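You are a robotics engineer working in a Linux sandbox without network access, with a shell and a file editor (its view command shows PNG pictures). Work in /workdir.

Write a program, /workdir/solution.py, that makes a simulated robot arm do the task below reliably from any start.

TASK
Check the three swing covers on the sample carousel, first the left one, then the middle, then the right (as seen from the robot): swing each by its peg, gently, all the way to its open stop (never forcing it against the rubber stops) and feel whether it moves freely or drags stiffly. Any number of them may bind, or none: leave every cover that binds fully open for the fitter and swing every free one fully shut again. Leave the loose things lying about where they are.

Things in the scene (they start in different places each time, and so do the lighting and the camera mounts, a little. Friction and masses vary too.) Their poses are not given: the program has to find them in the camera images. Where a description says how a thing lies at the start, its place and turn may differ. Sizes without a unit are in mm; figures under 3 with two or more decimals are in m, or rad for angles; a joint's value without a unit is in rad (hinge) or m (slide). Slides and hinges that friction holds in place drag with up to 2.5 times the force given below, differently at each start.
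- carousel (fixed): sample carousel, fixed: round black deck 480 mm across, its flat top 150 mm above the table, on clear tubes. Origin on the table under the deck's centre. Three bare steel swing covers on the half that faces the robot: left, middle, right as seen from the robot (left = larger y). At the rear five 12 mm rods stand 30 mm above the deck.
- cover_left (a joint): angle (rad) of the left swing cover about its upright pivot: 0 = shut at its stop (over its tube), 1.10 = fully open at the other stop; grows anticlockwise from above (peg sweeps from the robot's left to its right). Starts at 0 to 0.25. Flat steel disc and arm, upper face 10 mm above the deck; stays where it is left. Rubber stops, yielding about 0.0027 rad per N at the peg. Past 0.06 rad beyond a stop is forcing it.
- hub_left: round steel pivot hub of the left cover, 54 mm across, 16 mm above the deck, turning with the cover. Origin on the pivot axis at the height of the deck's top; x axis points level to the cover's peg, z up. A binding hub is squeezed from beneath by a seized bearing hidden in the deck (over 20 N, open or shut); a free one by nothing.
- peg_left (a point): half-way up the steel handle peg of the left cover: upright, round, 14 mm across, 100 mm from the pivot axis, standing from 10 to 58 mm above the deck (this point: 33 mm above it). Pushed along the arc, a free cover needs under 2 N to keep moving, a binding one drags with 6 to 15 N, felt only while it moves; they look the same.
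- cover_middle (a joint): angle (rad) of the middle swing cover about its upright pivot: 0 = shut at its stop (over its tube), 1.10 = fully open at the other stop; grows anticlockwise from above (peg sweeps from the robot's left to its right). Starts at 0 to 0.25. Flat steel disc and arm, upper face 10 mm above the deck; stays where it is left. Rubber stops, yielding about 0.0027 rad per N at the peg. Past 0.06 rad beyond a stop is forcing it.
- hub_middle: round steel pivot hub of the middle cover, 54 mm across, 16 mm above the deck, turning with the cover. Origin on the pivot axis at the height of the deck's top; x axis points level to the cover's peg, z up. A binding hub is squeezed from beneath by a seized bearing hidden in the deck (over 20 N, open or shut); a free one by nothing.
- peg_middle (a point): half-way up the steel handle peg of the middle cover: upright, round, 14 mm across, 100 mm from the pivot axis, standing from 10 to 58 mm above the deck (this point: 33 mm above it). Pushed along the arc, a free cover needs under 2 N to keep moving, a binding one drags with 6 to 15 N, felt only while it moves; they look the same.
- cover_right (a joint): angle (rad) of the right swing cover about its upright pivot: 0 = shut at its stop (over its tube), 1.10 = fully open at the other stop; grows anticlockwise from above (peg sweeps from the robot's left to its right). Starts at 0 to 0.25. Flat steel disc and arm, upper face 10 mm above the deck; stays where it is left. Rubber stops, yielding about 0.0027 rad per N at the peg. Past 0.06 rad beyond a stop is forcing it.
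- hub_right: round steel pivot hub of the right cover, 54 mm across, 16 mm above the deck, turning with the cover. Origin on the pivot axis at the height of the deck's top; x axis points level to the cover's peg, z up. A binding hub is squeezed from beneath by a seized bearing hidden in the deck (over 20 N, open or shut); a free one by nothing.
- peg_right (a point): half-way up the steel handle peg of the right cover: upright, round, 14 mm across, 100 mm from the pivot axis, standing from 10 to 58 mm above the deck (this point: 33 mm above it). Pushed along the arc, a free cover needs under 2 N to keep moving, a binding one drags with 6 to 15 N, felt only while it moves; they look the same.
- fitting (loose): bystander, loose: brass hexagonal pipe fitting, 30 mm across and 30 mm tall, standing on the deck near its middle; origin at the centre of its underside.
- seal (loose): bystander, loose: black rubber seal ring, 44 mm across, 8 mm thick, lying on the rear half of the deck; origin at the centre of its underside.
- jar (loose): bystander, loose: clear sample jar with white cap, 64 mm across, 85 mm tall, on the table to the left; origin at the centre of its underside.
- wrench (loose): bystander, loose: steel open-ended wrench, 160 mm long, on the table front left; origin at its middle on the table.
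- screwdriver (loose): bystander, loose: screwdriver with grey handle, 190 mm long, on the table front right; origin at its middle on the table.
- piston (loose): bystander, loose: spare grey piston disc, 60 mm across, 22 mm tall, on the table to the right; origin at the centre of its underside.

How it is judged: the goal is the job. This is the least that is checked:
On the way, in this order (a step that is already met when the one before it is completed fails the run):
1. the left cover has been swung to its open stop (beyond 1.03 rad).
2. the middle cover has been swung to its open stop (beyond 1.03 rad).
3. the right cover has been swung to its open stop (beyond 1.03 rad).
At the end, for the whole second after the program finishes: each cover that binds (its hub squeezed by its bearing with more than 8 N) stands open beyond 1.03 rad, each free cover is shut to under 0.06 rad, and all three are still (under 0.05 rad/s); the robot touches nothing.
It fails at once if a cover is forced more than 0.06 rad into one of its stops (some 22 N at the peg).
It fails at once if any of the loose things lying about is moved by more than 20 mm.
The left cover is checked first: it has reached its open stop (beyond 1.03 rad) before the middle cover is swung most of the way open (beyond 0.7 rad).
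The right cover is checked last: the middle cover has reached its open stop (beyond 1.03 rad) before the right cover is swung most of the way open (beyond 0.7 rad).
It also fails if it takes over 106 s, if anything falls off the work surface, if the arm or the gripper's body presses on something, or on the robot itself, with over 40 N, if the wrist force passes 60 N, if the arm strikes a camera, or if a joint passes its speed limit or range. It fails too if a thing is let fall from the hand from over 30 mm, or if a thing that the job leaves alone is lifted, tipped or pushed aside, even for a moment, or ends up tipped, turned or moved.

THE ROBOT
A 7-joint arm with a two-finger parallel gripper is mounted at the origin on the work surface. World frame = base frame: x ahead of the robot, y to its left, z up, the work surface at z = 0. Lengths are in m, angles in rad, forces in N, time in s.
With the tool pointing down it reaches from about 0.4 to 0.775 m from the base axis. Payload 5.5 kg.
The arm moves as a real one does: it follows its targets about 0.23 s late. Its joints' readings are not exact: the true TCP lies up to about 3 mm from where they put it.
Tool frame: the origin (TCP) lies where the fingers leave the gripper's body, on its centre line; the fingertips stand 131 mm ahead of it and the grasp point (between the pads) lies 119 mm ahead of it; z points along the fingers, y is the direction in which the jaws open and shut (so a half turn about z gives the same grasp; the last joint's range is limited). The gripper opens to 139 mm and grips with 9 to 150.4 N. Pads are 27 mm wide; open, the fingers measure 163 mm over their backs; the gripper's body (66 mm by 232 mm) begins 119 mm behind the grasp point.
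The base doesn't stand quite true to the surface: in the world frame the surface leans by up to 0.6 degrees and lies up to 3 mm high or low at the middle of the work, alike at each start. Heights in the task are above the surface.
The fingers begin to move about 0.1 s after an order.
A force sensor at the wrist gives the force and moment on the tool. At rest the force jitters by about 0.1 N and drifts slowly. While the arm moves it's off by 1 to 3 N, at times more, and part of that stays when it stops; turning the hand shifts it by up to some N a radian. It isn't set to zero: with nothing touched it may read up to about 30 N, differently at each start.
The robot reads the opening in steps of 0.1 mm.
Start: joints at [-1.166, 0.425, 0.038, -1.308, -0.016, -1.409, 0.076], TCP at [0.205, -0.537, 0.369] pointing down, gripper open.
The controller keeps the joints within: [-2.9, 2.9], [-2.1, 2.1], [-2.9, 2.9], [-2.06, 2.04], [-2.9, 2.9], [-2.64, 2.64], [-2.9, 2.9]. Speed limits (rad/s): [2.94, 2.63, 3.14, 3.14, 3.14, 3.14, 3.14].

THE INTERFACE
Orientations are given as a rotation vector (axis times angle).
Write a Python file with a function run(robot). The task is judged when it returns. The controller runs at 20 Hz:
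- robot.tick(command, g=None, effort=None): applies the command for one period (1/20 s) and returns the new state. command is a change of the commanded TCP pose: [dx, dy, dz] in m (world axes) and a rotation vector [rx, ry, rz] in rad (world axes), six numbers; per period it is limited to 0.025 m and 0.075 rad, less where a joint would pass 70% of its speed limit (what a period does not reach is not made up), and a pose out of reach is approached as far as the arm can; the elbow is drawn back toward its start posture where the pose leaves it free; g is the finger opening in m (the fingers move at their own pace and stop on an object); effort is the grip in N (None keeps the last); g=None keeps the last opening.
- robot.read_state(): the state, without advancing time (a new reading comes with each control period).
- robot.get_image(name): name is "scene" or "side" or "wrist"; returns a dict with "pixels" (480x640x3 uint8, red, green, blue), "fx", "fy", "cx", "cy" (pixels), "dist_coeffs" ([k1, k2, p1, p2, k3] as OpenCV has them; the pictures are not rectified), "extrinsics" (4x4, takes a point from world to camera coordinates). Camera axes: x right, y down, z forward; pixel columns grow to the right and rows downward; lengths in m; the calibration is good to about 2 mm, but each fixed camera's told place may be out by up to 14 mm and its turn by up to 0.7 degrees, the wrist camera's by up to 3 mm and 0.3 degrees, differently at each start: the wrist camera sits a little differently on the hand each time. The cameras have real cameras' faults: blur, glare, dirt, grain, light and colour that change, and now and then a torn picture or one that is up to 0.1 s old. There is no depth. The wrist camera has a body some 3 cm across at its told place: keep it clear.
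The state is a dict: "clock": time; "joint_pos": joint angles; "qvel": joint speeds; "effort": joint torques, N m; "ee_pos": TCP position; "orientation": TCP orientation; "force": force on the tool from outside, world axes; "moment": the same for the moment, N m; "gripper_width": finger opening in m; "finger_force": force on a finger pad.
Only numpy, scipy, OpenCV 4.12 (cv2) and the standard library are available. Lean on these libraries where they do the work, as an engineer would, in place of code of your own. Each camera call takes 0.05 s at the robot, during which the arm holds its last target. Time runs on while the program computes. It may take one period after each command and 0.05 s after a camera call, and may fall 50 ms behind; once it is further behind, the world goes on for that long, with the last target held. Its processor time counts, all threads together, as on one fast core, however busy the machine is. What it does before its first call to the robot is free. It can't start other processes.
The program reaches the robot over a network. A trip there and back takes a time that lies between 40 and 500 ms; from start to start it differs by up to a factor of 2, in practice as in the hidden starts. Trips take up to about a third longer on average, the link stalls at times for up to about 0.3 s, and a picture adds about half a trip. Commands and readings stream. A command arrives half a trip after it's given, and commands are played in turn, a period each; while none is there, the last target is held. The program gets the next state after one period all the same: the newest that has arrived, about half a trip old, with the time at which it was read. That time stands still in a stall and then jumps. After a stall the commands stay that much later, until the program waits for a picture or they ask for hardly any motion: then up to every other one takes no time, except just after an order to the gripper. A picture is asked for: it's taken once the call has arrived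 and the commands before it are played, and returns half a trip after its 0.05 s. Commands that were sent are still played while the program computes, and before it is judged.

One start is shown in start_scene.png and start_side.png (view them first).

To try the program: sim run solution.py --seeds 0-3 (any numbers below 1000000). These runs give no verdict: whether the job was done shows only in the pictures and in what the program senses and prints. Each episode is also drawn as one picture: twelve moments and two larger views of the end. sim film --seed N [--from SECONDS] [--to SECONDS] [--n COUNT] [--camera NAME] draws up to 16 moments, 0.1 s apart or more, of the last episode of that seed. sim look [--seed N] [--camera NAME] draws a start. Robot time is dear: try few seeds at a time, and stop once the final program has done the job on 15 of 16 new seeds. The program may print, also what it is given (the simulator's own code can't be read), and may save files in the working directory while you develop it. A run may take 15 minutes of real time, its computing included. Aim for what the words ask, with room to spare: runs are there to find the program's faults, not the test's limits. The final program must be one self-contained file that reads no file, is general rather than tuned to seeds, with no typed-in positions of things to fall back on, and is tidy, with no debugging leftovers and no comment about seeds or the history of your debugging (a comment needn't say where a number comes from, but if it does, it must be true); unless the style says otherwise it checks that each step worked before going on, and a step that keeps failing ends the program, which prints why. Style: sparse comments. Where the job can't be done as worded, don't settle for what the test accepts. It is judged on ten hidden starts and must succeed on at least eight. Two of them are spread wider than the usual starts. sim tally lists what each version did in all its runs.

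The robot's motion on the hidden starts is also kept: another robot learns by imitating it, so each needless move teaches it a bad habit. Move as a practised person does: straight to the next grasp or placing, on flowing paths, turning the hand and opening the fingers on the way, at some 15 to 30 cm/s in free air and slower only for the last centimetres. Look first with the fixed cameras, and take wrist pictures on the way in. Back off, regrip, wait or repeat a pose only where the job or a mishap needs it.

View /workdir/start_scene.png

View /workdir/start_side.png

```bash
cd /workdir; ls -la; sim --help; nproc; python3 -c "import cv2,scipy,numpy;print(cv2.__version__,scipy.__version__,numpy.__version__)"
```

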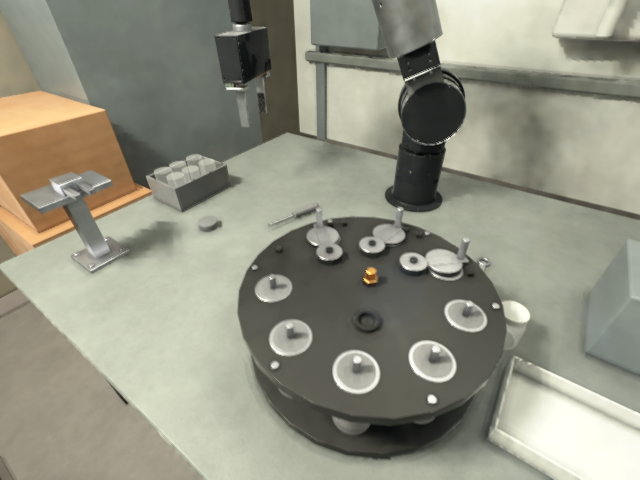

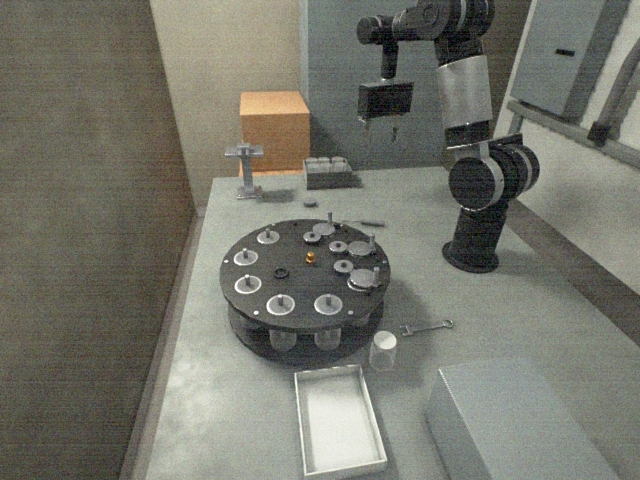

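```text
total 892
drwxr-xr-x  3 agent agent   4096 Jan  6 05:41 .
drwxr-xr-x 23 root  root    4096 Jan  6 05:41 ..
drwxr-xr-x  2 agent agent   4096 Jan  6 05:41 pics
-rw-r--r--  1 agent agent 323088 Jan  1  1970 start_scene.png
-rw-r--r--  1 agent agent 573553 Jan  1  1970 start_side.png
usage: sim [-h] {run,look,film,tally} ...

positional arguments:
  {run,look,film,tally}

options:
  -h, --help            show this help message and exit
4
4.12.0 1.16.1 2.3.5
```

```bash
cd /workdir; for c in run look film tally; do sim $c -h; done; ls pics
cat > probe0.py <<'E'
import numpy as np, pickle
def run(robot):
    s=robot.read_state(); print(s)
    d={'s':s}
    for n in ['scene','side','wrist']:
        d[n]=robot.get_image(n); print(n,{k:v for k,v in d[n].items() if k!='pixels'}, np.linalg.inv(d[n]['extrinsics']))
        print(robot.read_state()['clock'])
    import os,time
    pickle.dump(d,open('d0_%d.pkl'%(int(abs(s['force'][0])*1e4)),'wb'))
E
sim run probe0.py --seeds 0; ls . pics
```

```text
usage: sim run [-h] [--seeds SEEDS] [--film] program

positional arguments:
  program

options:
  -h, --help     show this help message and exit
  --seeds SEEDS
  --film
usage: sim look [-h] [--seed SEED] [--camera CAMERA]

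options:
  -h, --help       show this help message and exit
  --seed SEED
  --camera CAMERA
usage: sim film [-h] [--seed SEED] [--from START] [--to STOP] [--n N]
                [--camera CAMERA]

options:
  -h, --help       show this help message and exit
  --seed SEED
  --from START
  --to STOP
  --n N
  --camera CAMERA
usage: sim tally [-h] [program]

positional arguments:
  program

options:
  -h, --help  show this help message and exit
seed 0: ran (2.17 s)
  peaks (forces smoothed over 0.04 s; joint_speed as a share of its limit): {'wrist_N': 0.04, 'joint_speed': 0.0}
  printed:
    {'clock': 0.0, 'joint_pos': array([-1.16640831,  0.42539362,  0.03768685, -1.30897864, -0.01552889,
           -1.40882072,  0.07641511]), 'qvel': array([-8.22609781e-04, -3.21390972e-04, -9.77694577e-04,  7.25681801e-04,
            3.71065589e-04,  6.12681854e-05, -2.57083189e-04]), 'effort': array([-1.13805783e-02, -6.20861296e+01, -3.16051327e+00,  2.57050107e+01,
           -1.90189199e+00, -8.98330946e-02,  9.72200999e-03]), 'ee_pos': array([ 0.20513324, -0.53691898,  0.36867366]), 'orientation': array([-2.58685787e+00,  1.78111960e+00,  1.60388333e-03]), 'force': array([  5.39143757,  10.4374569 , -17.4875313 ]), 'moment': array([ 0.33702729, -0.02358315,  0.08735239]), 'finger_force': 0.0, 'gripper_width': 0.13875}
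    scene {'fx': 329.51111111111106, 'fy': 329.51111111111106, 'cx': 319.5, 'cy': 239.5, 'dist_coeffs': array([-0.0091,  0.0116,  0.    ,  0.    ,  0.    ]), 'extrinsics': array([[-0.58108625,  0.81379854,  0.00840893,  0.33769972],
           [ 0.50907978,  0.37152684, -0.77640555, -0.15499786],
           [-0.63496184, -0.44687778, -0.63017752,  1.16669578],
           [ 0.        ,  0.        ,  0.        ,  1.        ]])} [[-0.58108625  0.50907978 -0.63496184  1.01594625]
     [ 0.81379854  0.37152684 -0.44687778  0.30413675]
     [ 0.00840893 -0.77640555 -0.63017752  0.61204456]
     [ 0.          0.          0.          1.        ]]
    0.2167
    side {'fx': 352.16666666666663, 'fy': 352.16666666666663, 'cx': 328.5466666666667, 'cy': 232.38666666666666, 'dist_coeffs': array([0., 0., 0., 0., 0.]), 'extrinsics': array([[-0.987315  ,  0.15758349,  0.01940432,  0.54212083],
           [ 0.06830167,  0.5318693 , -0.84406749,  0.09278833],
           [-0.14333166, -0.83203515, -0.53588575,  1.24161508],
           [ 0.        ,  0.        ,  0.        ,  1.        ]])} [[-0.987315    0.06830167 -0.14333166  0.70686919]
     [ 0.15758349  0.5318693  -0.83203515  0.89828683]
     [ 0.01940432 -0.84406749 -0.53588575  0.73316396]
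     [ 0.          0.          0.          1.        ]]
    0.5083
    wrist {'fx': 432.4, 'fy': 432.2, 'cx': 320.5, 'cy': 239.9, 'dist_coeffs': array([-0.028 ,  0.0185,  0.    ,  0.    ,  0.    ]), 'extrinsics': array([[-9.34116376e-01, -3.56968512e-01, -2.79641063e-04,
             1.28959212e-02],
           [-3.48172039e-01,  9.10924342e-01,  2.21343790e-01,
             5.31871259e-01],
           [-7.87580314e-02,  2.06858222e-01, -9.75195800e-01,
             6.11911730e-01],
           [ 0.00000000e+00,  0.00000000e+00,  0.00000000e+00,
             1.00000000e+00]])} [[-9.34116376e-01 -3.48172039e-01 -7.87580314e-02  2.45421955e-01]
     [-3.56968512e-01  9.10924342e-01  2.06858222e-01 -6.06470012e-01]
     [-2.79641063e-04  2.21343790e-01 -9.75195800e-01  4.79010955e-01]
     [ 0.00000000e+00  0.00000000e+00  0.00000000e+00  1.00000000e+00]]
    0.7917
1 run
.:
d0_53914.pkl
pics
probe0.py
start_scene.png
start_side.png

pics:
```

```bash
cd /workdir; cat > v.py <<'E'
import pickle,cv2,numpy as np
from scipy.spatial.transform import Rotation as R
d=pickle.load(open('d0_53914.pkl','rb'))
s=d['s']; T=np.eye(4);T[:3,:3]=R.from_rotvec(s['orientation']).as_matrix();T[:3,3]=s['ee_pos']
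np.set_printoptions(precision=4,suppress=True)
print(T); print(np.linalg.inv(T)@np.linalg.inv(d['wrist']['extrinsics']))
a=cv2.resize(d['scene']['pixels'][190:430,220:540],None,fx=3,fy=3,interpolation=cv2.INTER_CUBIC)
b=cv2.resize(d['side']['pixels'][170:410,150:470],None,fx=3,fy=3,interpolation=cv2.INTER_CUBIC)
cv2.imwrite('t.png',np.vstack([a,b])[:,:,::-1]); cv2.imwrite('w.png',d['wrist']['pixels'][:,:,::-1])
E
python3 v.py; for i in 1 2 3 4 5 6; do sim look --seed $i; done; ls . pics
```

View /workdir/t.png

View /workdir/w.png

```text
[[ 0.3568 -0.9342 -0.0004  0.2051]
 [-0.9342 -0.3568  0.0013 -0.5369]
 [-0.0013 -0.0001 -1.      0.3687]
 [ 0.      0.      0.      1.    ]]
[[ 0.0002 -0.9755 -0.22    0.0792]
 [ 1.      0.0002 -0.0001 -0.0128]
 [ 0.0002 -0.22    0.9755 -0.1104]
 [ 0.      0.      0.      1.    ]]
picture: /workdir/pics/look_1.png
picture: /workdir/pics/look_2.png
picture: /workdir/pics/look_3.png
picture: /workdir/pics/look_4.png
picture: /workdir/pics/look_5.png
picture: /workdir/pics/look_6.png
.:
d0_53914.pkl
pics
probe0.py
start_scene.png
start_side.png
t.png
v.py
w.png

pics:
look_1.png
look_2.png
look_3.png
look_4.png
look_5.png
look_6.png
```

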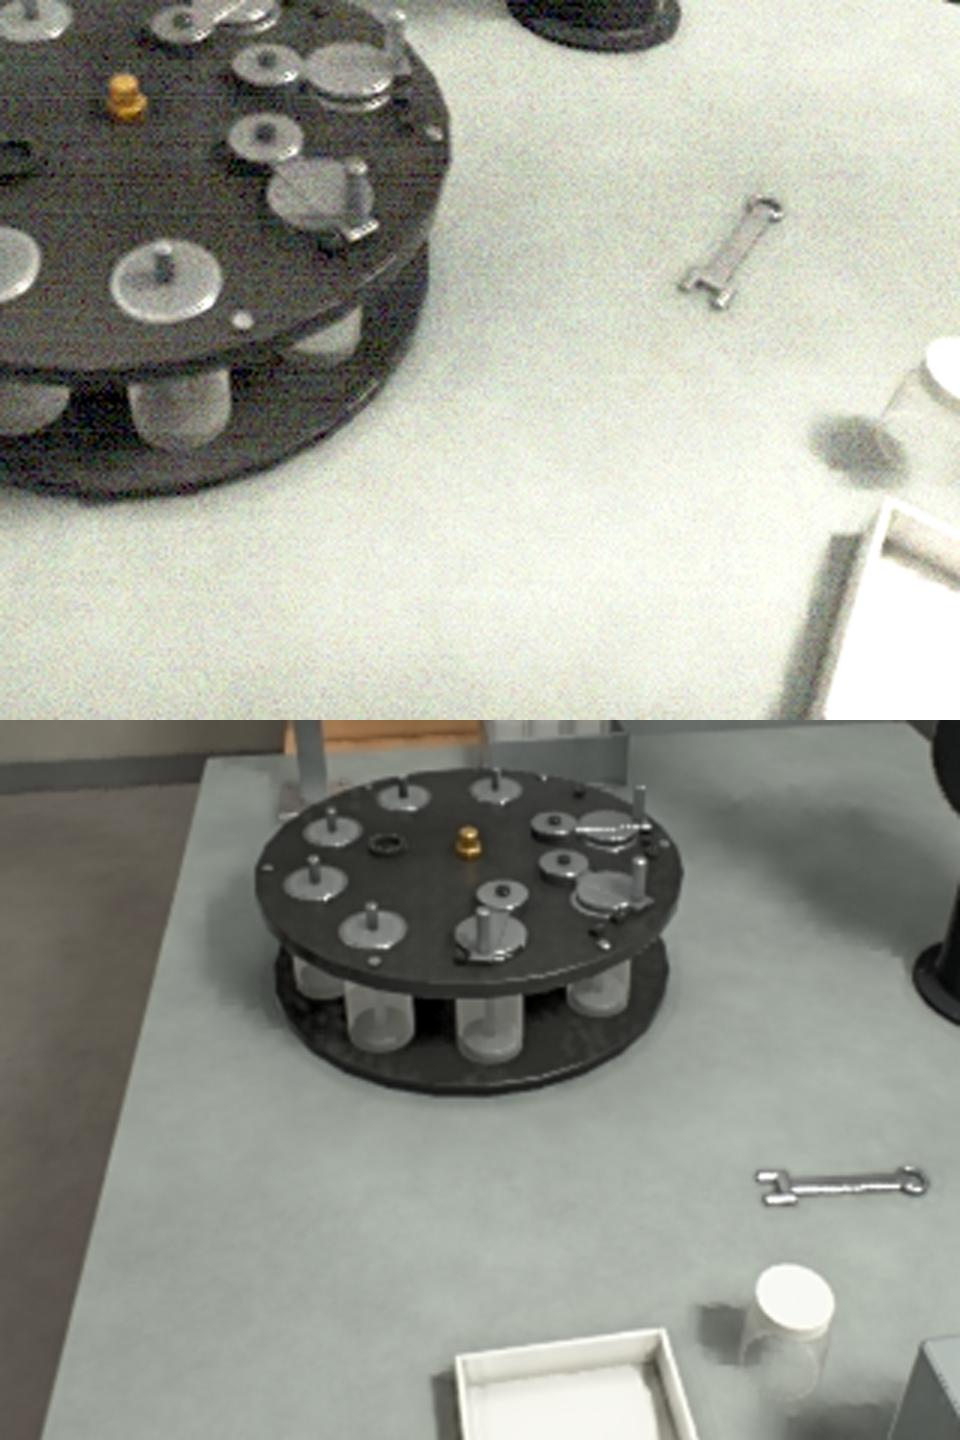

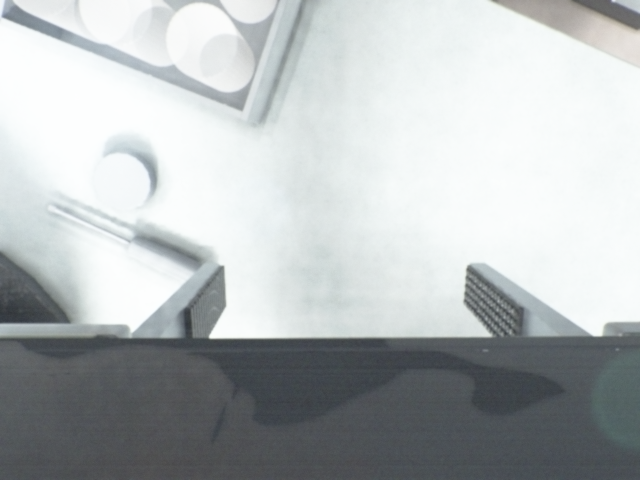

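```bash
cd /workdir; python3 -c "
import cv2,numpy as np
a=[cv2.imread(f'pics/look_{i}.png') for i in range(1,7)];print(a[0].shape)
cv2.imwrite('t.png',np.vstack([np.hstack(a[i:i+2]) for i in (0,2,4)]) if a[0].shape[1]<700 else np.vstack(a[:4]))"
```

View /workdir/t.png

```text
(480, 640, 3)
```

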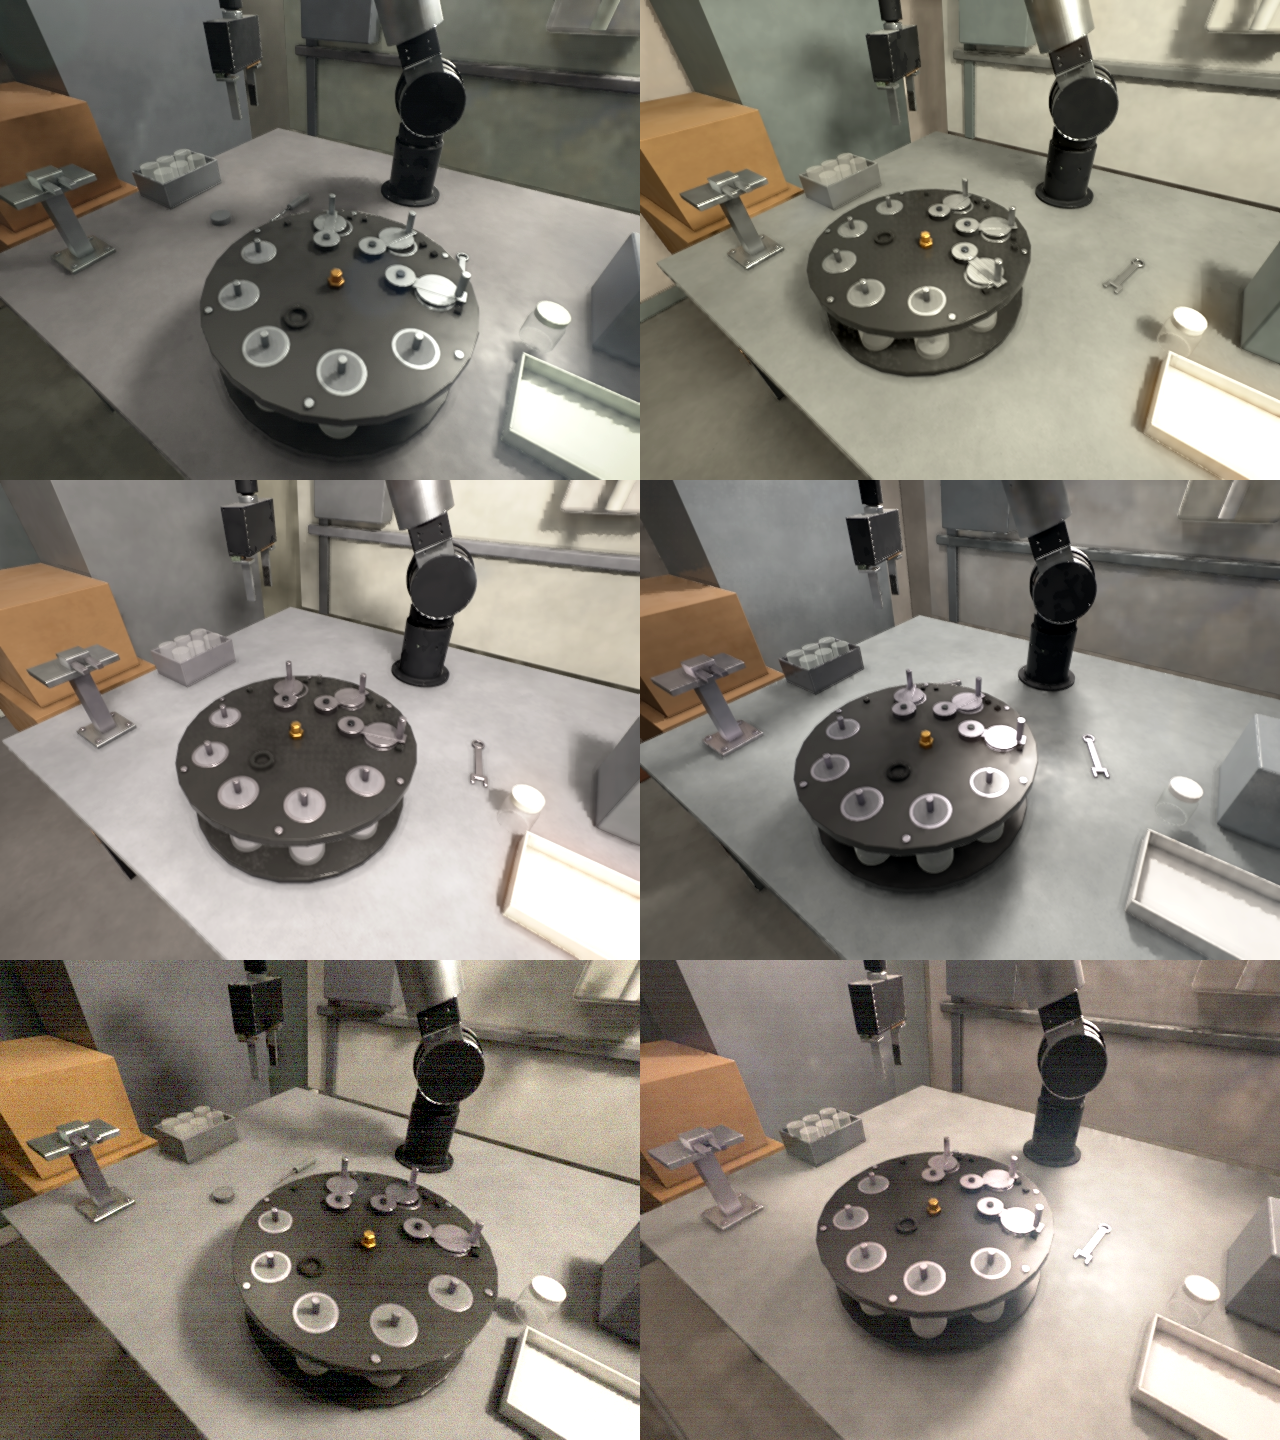

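```bash
cd /workdir; cat > lib.py <<'E'
import pickle,cv2,numpy as np
from scipy.spatial.transform import Rotation as R
np.set_printoptions(precision=4,suppress=True,linewidth=160)
def proj(im,P):
    E=im['extrinsics']; c=P@E[:3,:3].T+E[:3,3]
    x=c[...,0]/c[...,2];y=c[...,1]/c[...,2];r=x*x+y*y;k=im['dist_coeffs'];f=1+k[0]*r+k[1]*r*r
    return np.stack([im['fx']*x*f+im['cx'],im['fy']*y*f+im['cy']],-1)
def rect(im,c,half,res,z):
    # up = +x, left = +y
    a=np.arange(-half,half,res); X,Y=np.meshgrid(c[0]-a,c[1]-a,indexing='ij')
    uv=proj(im,np.stack([X,Y,np.full_like(X,z)],-1)).astype('f4')
    return cv2.remap(im['pixels'],uv[...,0],uv[...,1],cv2.INTER_CUBIC)
E
python3 -c "
from lib import *
d=pickle.load(open('d0_53914.pkl','rb'))
cv2.imwrite('t.png',np.hstack([rect(d[n],(.6,0),.4,.001,.152) for n in ('scene','side')])[:,:,::-1])"
```

View /workdir/t.png

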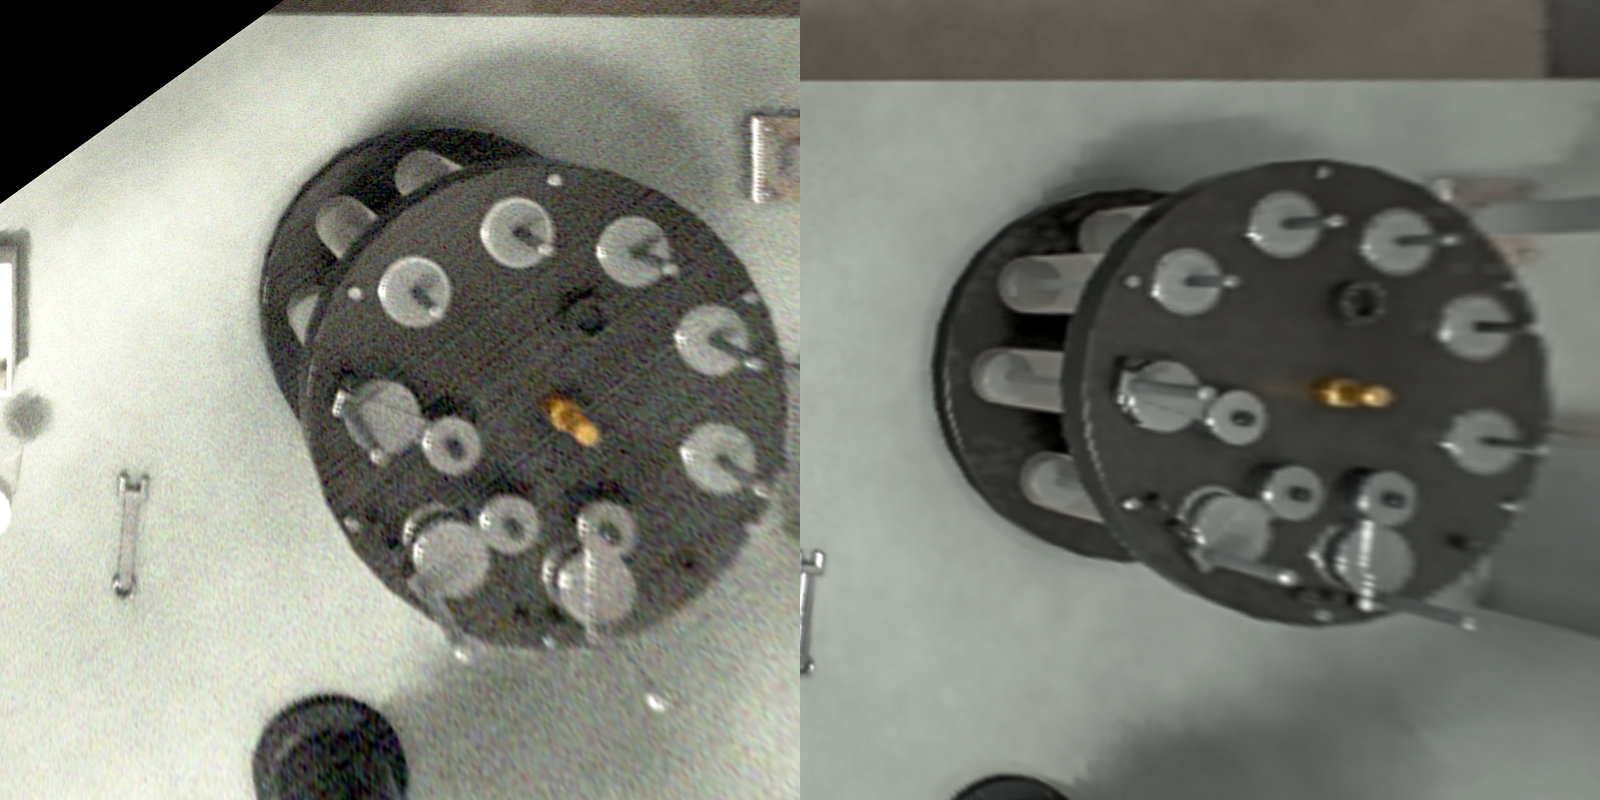

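```bash
cd /workdir; cat > probe1.py <<'E'
import numpy as np, pickle
from scipy.spatial.transform import Rotation as R
def down(yaw): return R.from_euler('z',yaw)*R.from_euler('x',np.pi)
def run(robot):
    s=robot.read_state(); p=s['ee_pos'].copy(); r=R.from_rotvec(s['orientation'])
    out=[];log=[]
    def go(q,yaw,T,g=None):
        nonlocal p,r
        n=int(T*20); dv=(down(yaw)*r.inv()).as_rotvec(); dp=np.array(q)-p
        t=np.linspace(0,1,n+1); u=np.diff(10*t**3-15*t**4+6*t**5)
        for k in u: log.append(robot.tick(np.r_[dp*k,dv*k],g))
        p=np.array(q,float);r=down(yaw)
        for k in range(12): log.append(robot.tick(np.zeros(6),g))
        im=robot.get_image('wrist'); s=robot.read_state(); out.append((im,s)); print(s['clock'],s['ee_pos']-p,(R.from_rotvec(s['orientation'])*r.inv()).as_rotvec(),s['joint_pos'].round(2),s['force'].round(1),s['gripper_width'])
    go([.56,-.13,.56],-.5,3,.04)
    go([.47,-.06,.44],-.5,1.5)
    go([.43,-.15,.37],0,1.5)
    go([.45,-.03,.37],-.7,1.5)
    go([.58,.05,.37],-1.5,1.5,.02)
    go([.62,-.15,.44],-1.5,1.5,.0)
    go([.36,-.15,.37],0,2,.03)
    pickle.dump((out,log),open('p1.pkl','wb'))
E
sim run probe1.py --seeds 0; python3 -c "
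from lib import *
o,l=pickle.load(open('p1.pkl','rb'))
a=[x[0]['pixels'] for x in o[:6]]
cv2.imwrite('t.png',np.vstack([np.hstack(a[i:i+2]) for i in (0,2,4)])[:,:,::-1])"
```

View /workdir/t.png

```text
seed 0: ran (20.08 s)
  peaks (forces smoothed over 0.04 s; joint_speed as a share of its limit): {'wrist_N': 1.24, 'joint_speed': 0.48}
  printed:
    3.8167 [-3.94149617e-05 -3.37779603e-04  6.32109750e-04] [-0.0009194  -0.00106861 -0.00029115] [-0.34  0.41  0.35 -0.82 -0.15 -1.93  0.43] [  3.5  10.2 -17.6] 0.03996
    6.225 [-0.00022073 -0.00028233  0.00043546] [-0.00074562 -0.00055883 -0.00033752] [-0.13  0.17  0.1  -1.46 -0.02 -1.5   0.47] [  3.6  10.1 -17.6] 0.03996
    8.6333 [-0.00038098 -0.00014886  0.00025676] [ 0.00013967 -0.00037124 -0.00012487] [-0.23  0.19 -0.03 -1.64  0.01 -1.32 -0.26] [  2.7   9.2 -17.6] 0.03996
    11.025 [ 6.83000165e-05 -4.25715307e-04  6.21121448e-04] [-0.00124456 -0.00110232 -0.00031121] [ 0.06  0.18 -0.05 -1.64  0.01 -1.32  0.71] [  4.   10.4 -17.4] 0.03996
    13.4083 [ 0.00036197 -0.00020641  0.00075948] [-1.19953699e-03 -4.07078218e-04 -3.00587060e-05] [ 0.16  0.45 -0.02 -1.26  0.01 -1.42  1.64] [  5.9  10.1 -17.5] 0.01998
    15.8 [ 4.21950446e-04 -1.39350276e-04  9.52716151e-05] [-0.00110046  0.00053804  0.0005526 ] [-0.22  0.56  0.09 -0.9  -0.05 -1.68  1.35] [  6.2  10.5 -17.8] 0.000444
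    18.7 [-0.00021202 -0.0001417   0.00038608] [ 2.13688602e-05 -6.23188274e-04  6.03348708e-05] [-0.27  0.05 -0.03 -1.79  0.   -1.3  -0.3 ] [  2.8   9.2 -17.4] 0.02997
seed 0 drawn, picture: /workdir/pics/film_2_0.png
1 run
```

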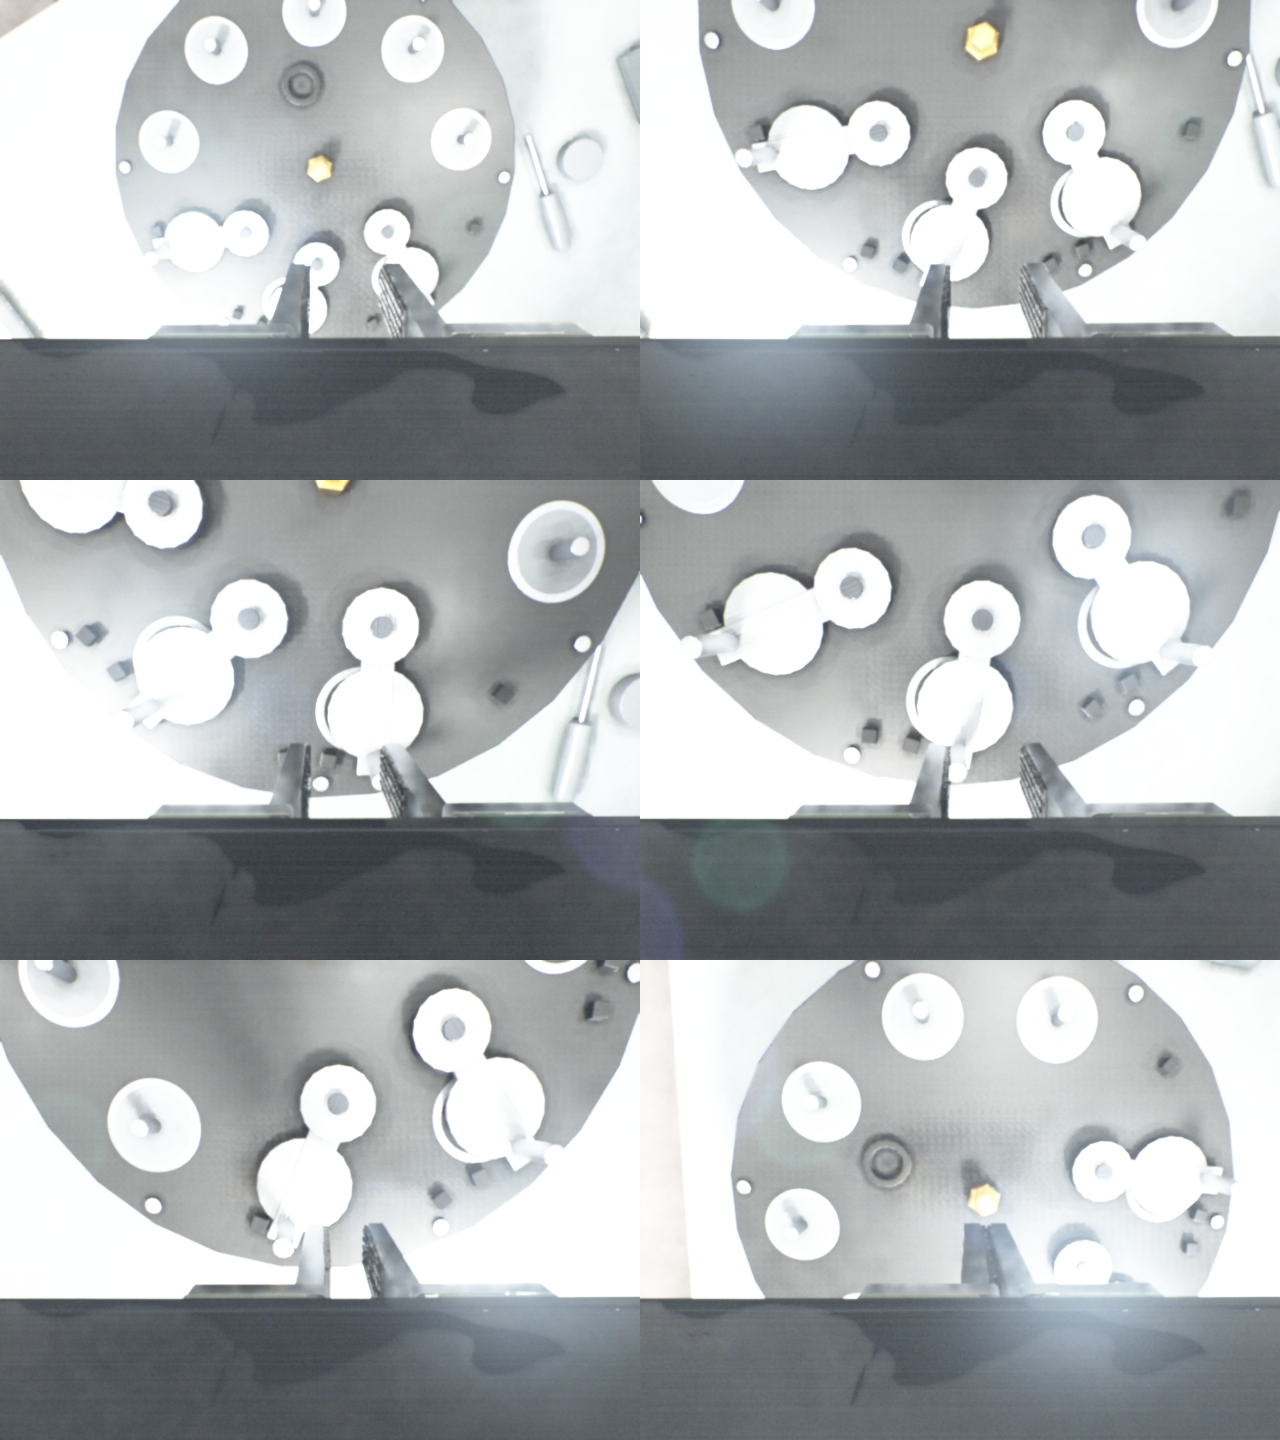

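```bash
cd /workdir; python3 -c "
from lib import *
o,l=pickle.load(open('p1.pkl','rb'))
g=lambda a:(255*(a/255.)**2.2).astype('u1')
a=[g(rect(o[i][0],(.55,-.09),.2,.0005,.160)) for i in (1,3,2,4)]
cv2.imwrite('t.png',np.vstack([np.hstack(a[i:i+2]) for i in (0,2)])[:,:,::-1])"
```

View /workdir/t.png

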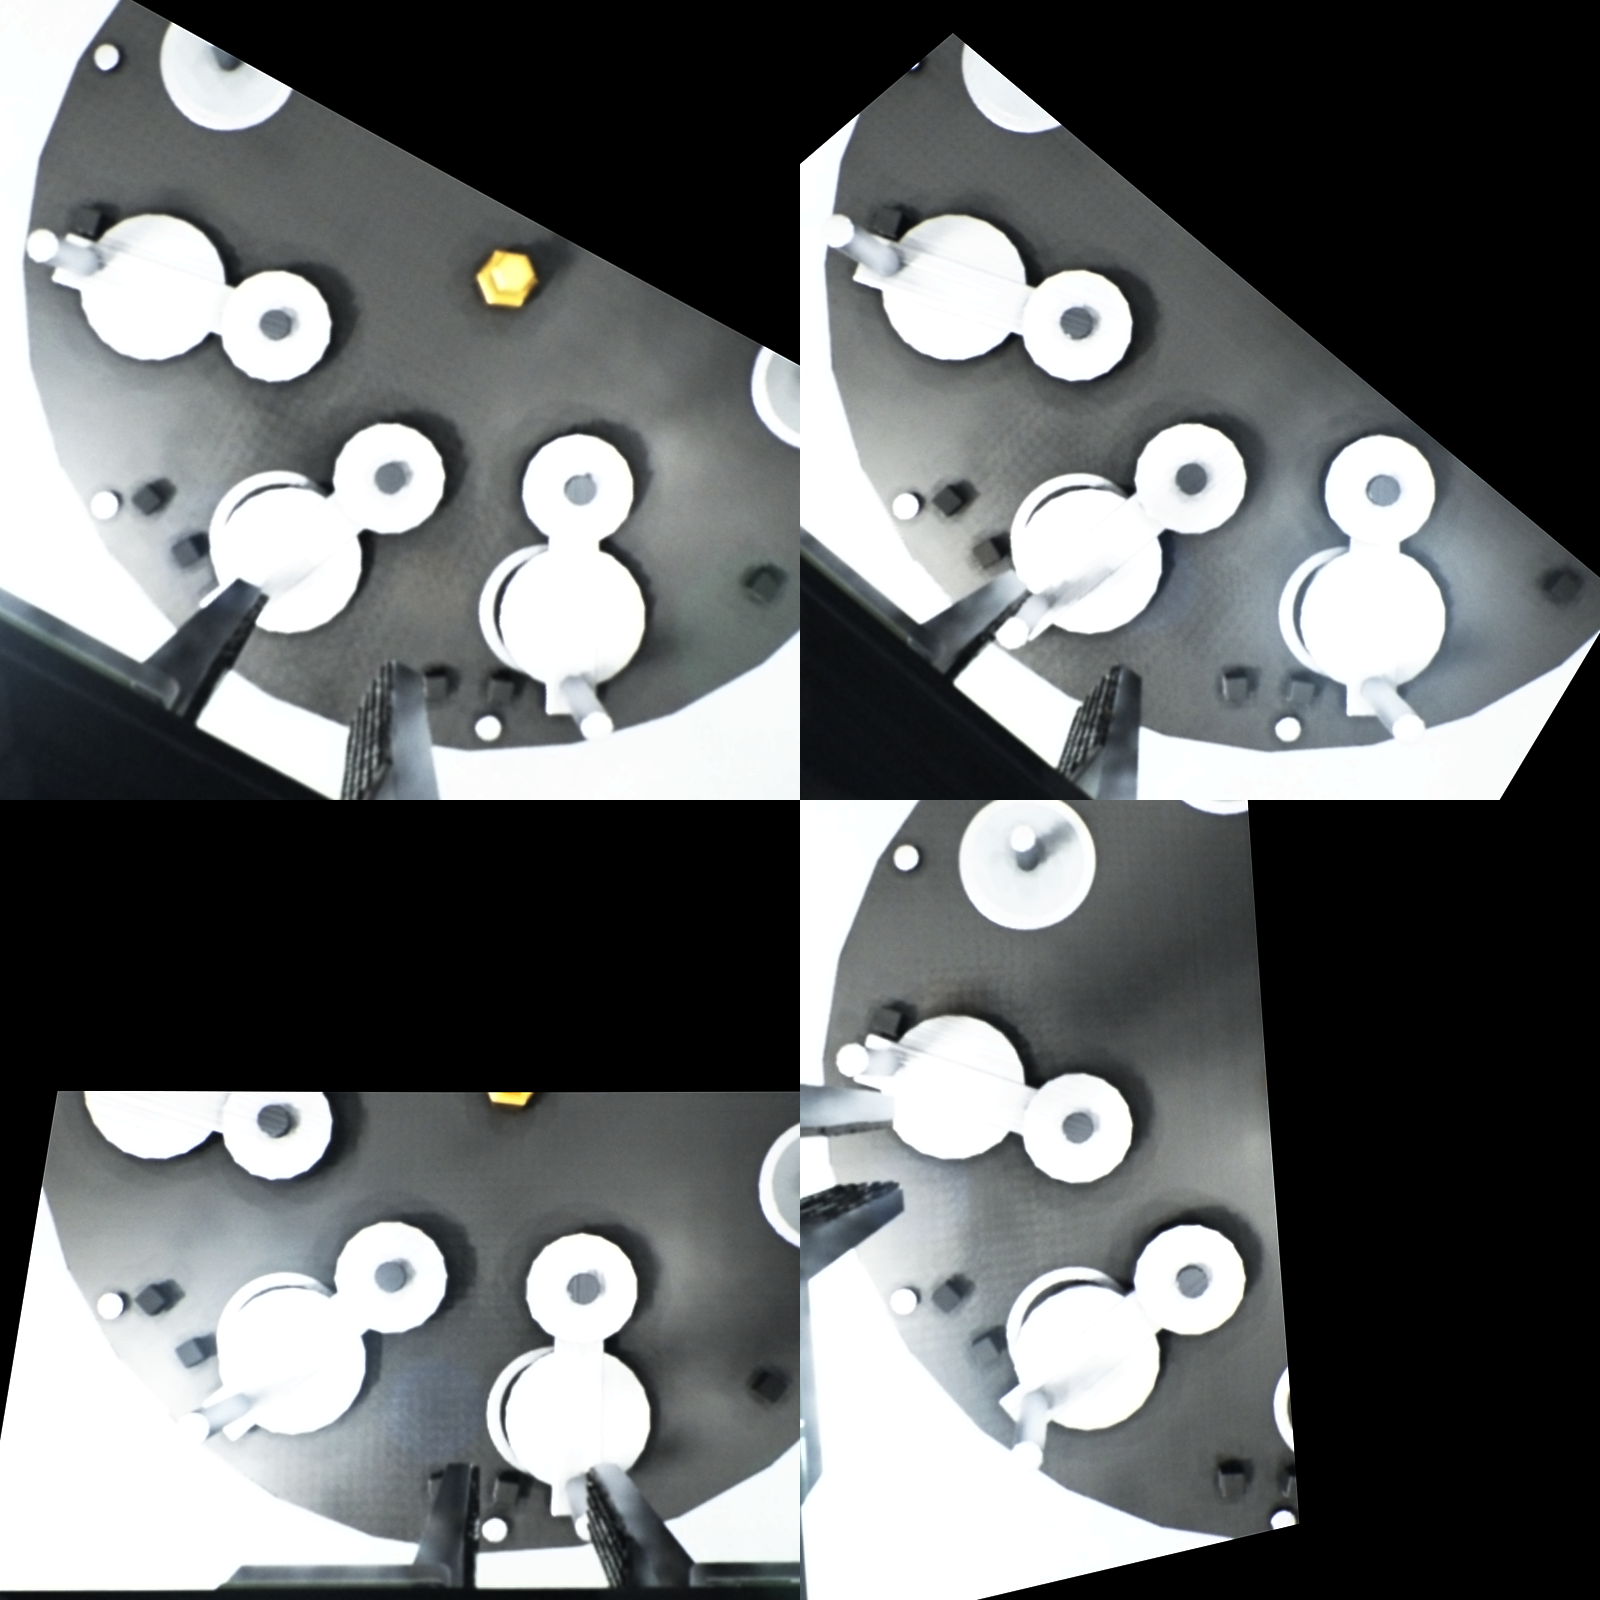

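```bash
cd /workdir; cat > geo.py <<'E'
from lib import *
from scipy.optimize import least_squares
from scipy.ndimage import map_coordinates,gaussian_filter1d
o,l=pickle.load(open('p1.pkl','rb'))
def circ(im,c,z,r,pol=1,sel=None):
    g=im['pixels'].mean(2); a=np.linspace(0,2*np.pi,72,endpoint=False); n=np.c_[np.cos(a),np.sin(a)]
    c=np.array(c,float)
    for w in (.008,.004,.002):
        t=np.linspace(-w,w,41); P=c+n[:,None]*(r+t)[None,:,None]
        uv=proj(im,np.dstack([P,np.full(P.shape[:2],z)]))
        if uv[...,1].max()>335 or uv.min()<0 or uv[...,0].max()>639: return None
        d=-pol*gaussian_filter1d(map_coordinates(g,[uv[...,1],uv[...,0]],order=1),1.5,axis=1,order=1)
        E=P[np.arange(72),d.argmax(1)]
        f=least_squares(lambda x:np.linalg.norm(E-x[:2],axis=1)-x[2],[*c,r],loss='cauchy',f_scale=.0003,x_scale=.001); c=f.x[:2];r=f.x[2]
    return f.x
C=np.array([.75-280.5*.0005,.11-496.8*.0005]); yaw=np.radians(-28.65)
pol=lambda r,a:C+r*np.array([np.cos(np.radians(a)+yaw),np.sin(np.radians(a)+yaw)])
F={'hub%d'%a:(pol(.1124,a),.166,.027,1) for a in (130,180,230)}
F.update({'bolt%d'%a:(pol(.1124,a),.168,.0075,-1) for a in (130,180,230)})
F.update({'tube%d'%a:(pol(.172,a),.152,.034,1) for a in (77,38,0,-38,-77)})
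F.update({'scr%d'%a:(pol(.224,a),.152,.006,1) for a in (30,90,150,210,270,330)})
F['discL']=([.75-287*.0005,.11-153*.0005],.16,.036,1)
for k,(c,z,r,p) in F.items():
    for i,(im,s) in enumerate(o):
        x=circ(im,c,z,r,p)
        if x is not None:
            d=x[:2]-C; print(k,i,'R %.1f ang %.2f r %.1f'%(1e3*np.hypot(*d),np.degrees(np.arctan2(d[1],d[0])-yaw)%360,1e3*x[2]))
E
python3 geo.py
```

```text
hub130 0 R 113.2 ang 130.46 r 28.2
hub130 1 R 112.4 ang 130.59 r 27.3
hub130 3 R 111.8 ang 130.79 r 27.2
hub130 4 R 112.4 ang 130.67 r 27.0
hub180 0 R 111.8 ang 179.47 r 27.8
hub180 1 R 112.1 ang 179.84 r 27.3
hub180 2 R 111.3 ang 180.71 r 27.3
hub180 3 R 112.3 ang 180.16 r 27.1
hub180 4 R 112.0 ang 179.45 r 27.1
hub230 0 R 109.8 ang 229.20 r 27.8
hub230 1 R 110.9 ang 229.20 r 27.4
hub230 2 R 111.9 ang 230.44 r 27.2
hub230 3 R 111.6 ang 229.32 r 27.0
hub230 5 R 109.6 ang 229.33 r 27.6
bolt130 0 R 111.8 ang 130.09 r 6.7
bolt130 1 R 111.8 ang 130.43 r 7.6
bolt130 3 R 111.5 ang 130.55 r 7.9
bolt130 4 R 112.0 ang 130.55 r 7.5
bolt180 0 R 111.4 ang 179.84 r 7.1
bolt180 1 R 111.6 ang 180.09 r 7.5
bolt180 2 R 110.8 ang 180.80 r 7.7
bolt180 3 R 112.2 ang 180.32 r 7.6
bolt180 4 R 112.0 ang 179.75 r 7.9
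bolt180 5 R 109.8 ang 179.97 r 5.9
bolt180 6 R 110.1 ang 180.37 r 8.1
bolt230 0 R 110.0 ang 229.54 r 7.2
bolt230 1 R 110.9 ang 229.64 r 7.7
bolt230 2 R 112.0 ang 230.78 r 7.8
bolt230 3 R 112.0 ang 229.71 r 8.1
bolt230 5 R 109.9 ang 229.64 r 7.6
bolt230 6 R 111.2 ang 230.90 r 8.2
tube77 0 R 177.7 ang 79.06 r 35.9
tube77 4 R 176.6 ang 78.84 r 35.3
tube38 0 R 176.2 ang 40.23 r 35.8
tube38 5 R 176.7 ang 40.14 r 36.0
tube0 5 R 175.0 ang 0.98 r 35.9
tube-38 0 R 172.9 ang 321.61 r 35.6
tube-38 5 R 173.7 ang 321.52 r 35.5
tube-77 0 R 172.6 ang 282.11 r 35.8
tube-77 2 R 176.6 ang 281.89 r 35.0
tube-77 5 R 173.3 ang 282.18 r 35.5
scr30 5 R 228.5 ang 29.15 r 6.7
scr90 0 R 229.8 ang 88.89 r 6.9
scr90 1 R 223.5 ang 91.64 r 3.5
scr90 4 R 228.6 ang 88.53 r 6.5
scr150 0 R 214.9 ang 145.09 r 22.1
scr150 1 R 228.9 ang 149.90 r 13.4
scr150 2 R 219.3 ang 150.67 r 4.7
scr150 3 R 223.1 ang 153.21 r 11.4
scr150 4 R 224.4 ang 150.16 r 8.8
scr210 0 R 215.5 ang 209.49 r 5.7
scr210 1 R 233.1 ang 210.26 r 9.4
scr210 3 R 270.3 ang 207.60 r 46.3
scr210 5 R 228.4 ang 210.62 r 1.1
scr270 0 R 224.0 ang 268.02 r 6.9
scr270 1 R 222.1 ang 272.01 r 8.2
scr270 2 R 228.3 ang 268.16 r 6.1
discL 0 R 172.8 ang 119.68 r 37.4
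discL 1 R 172.1 ang 119.66 r 36.5
discL 3 R 171.6 ang 119.71 r 36.4
discL 4 R 172.1 ang 119.66 r 36.2
```

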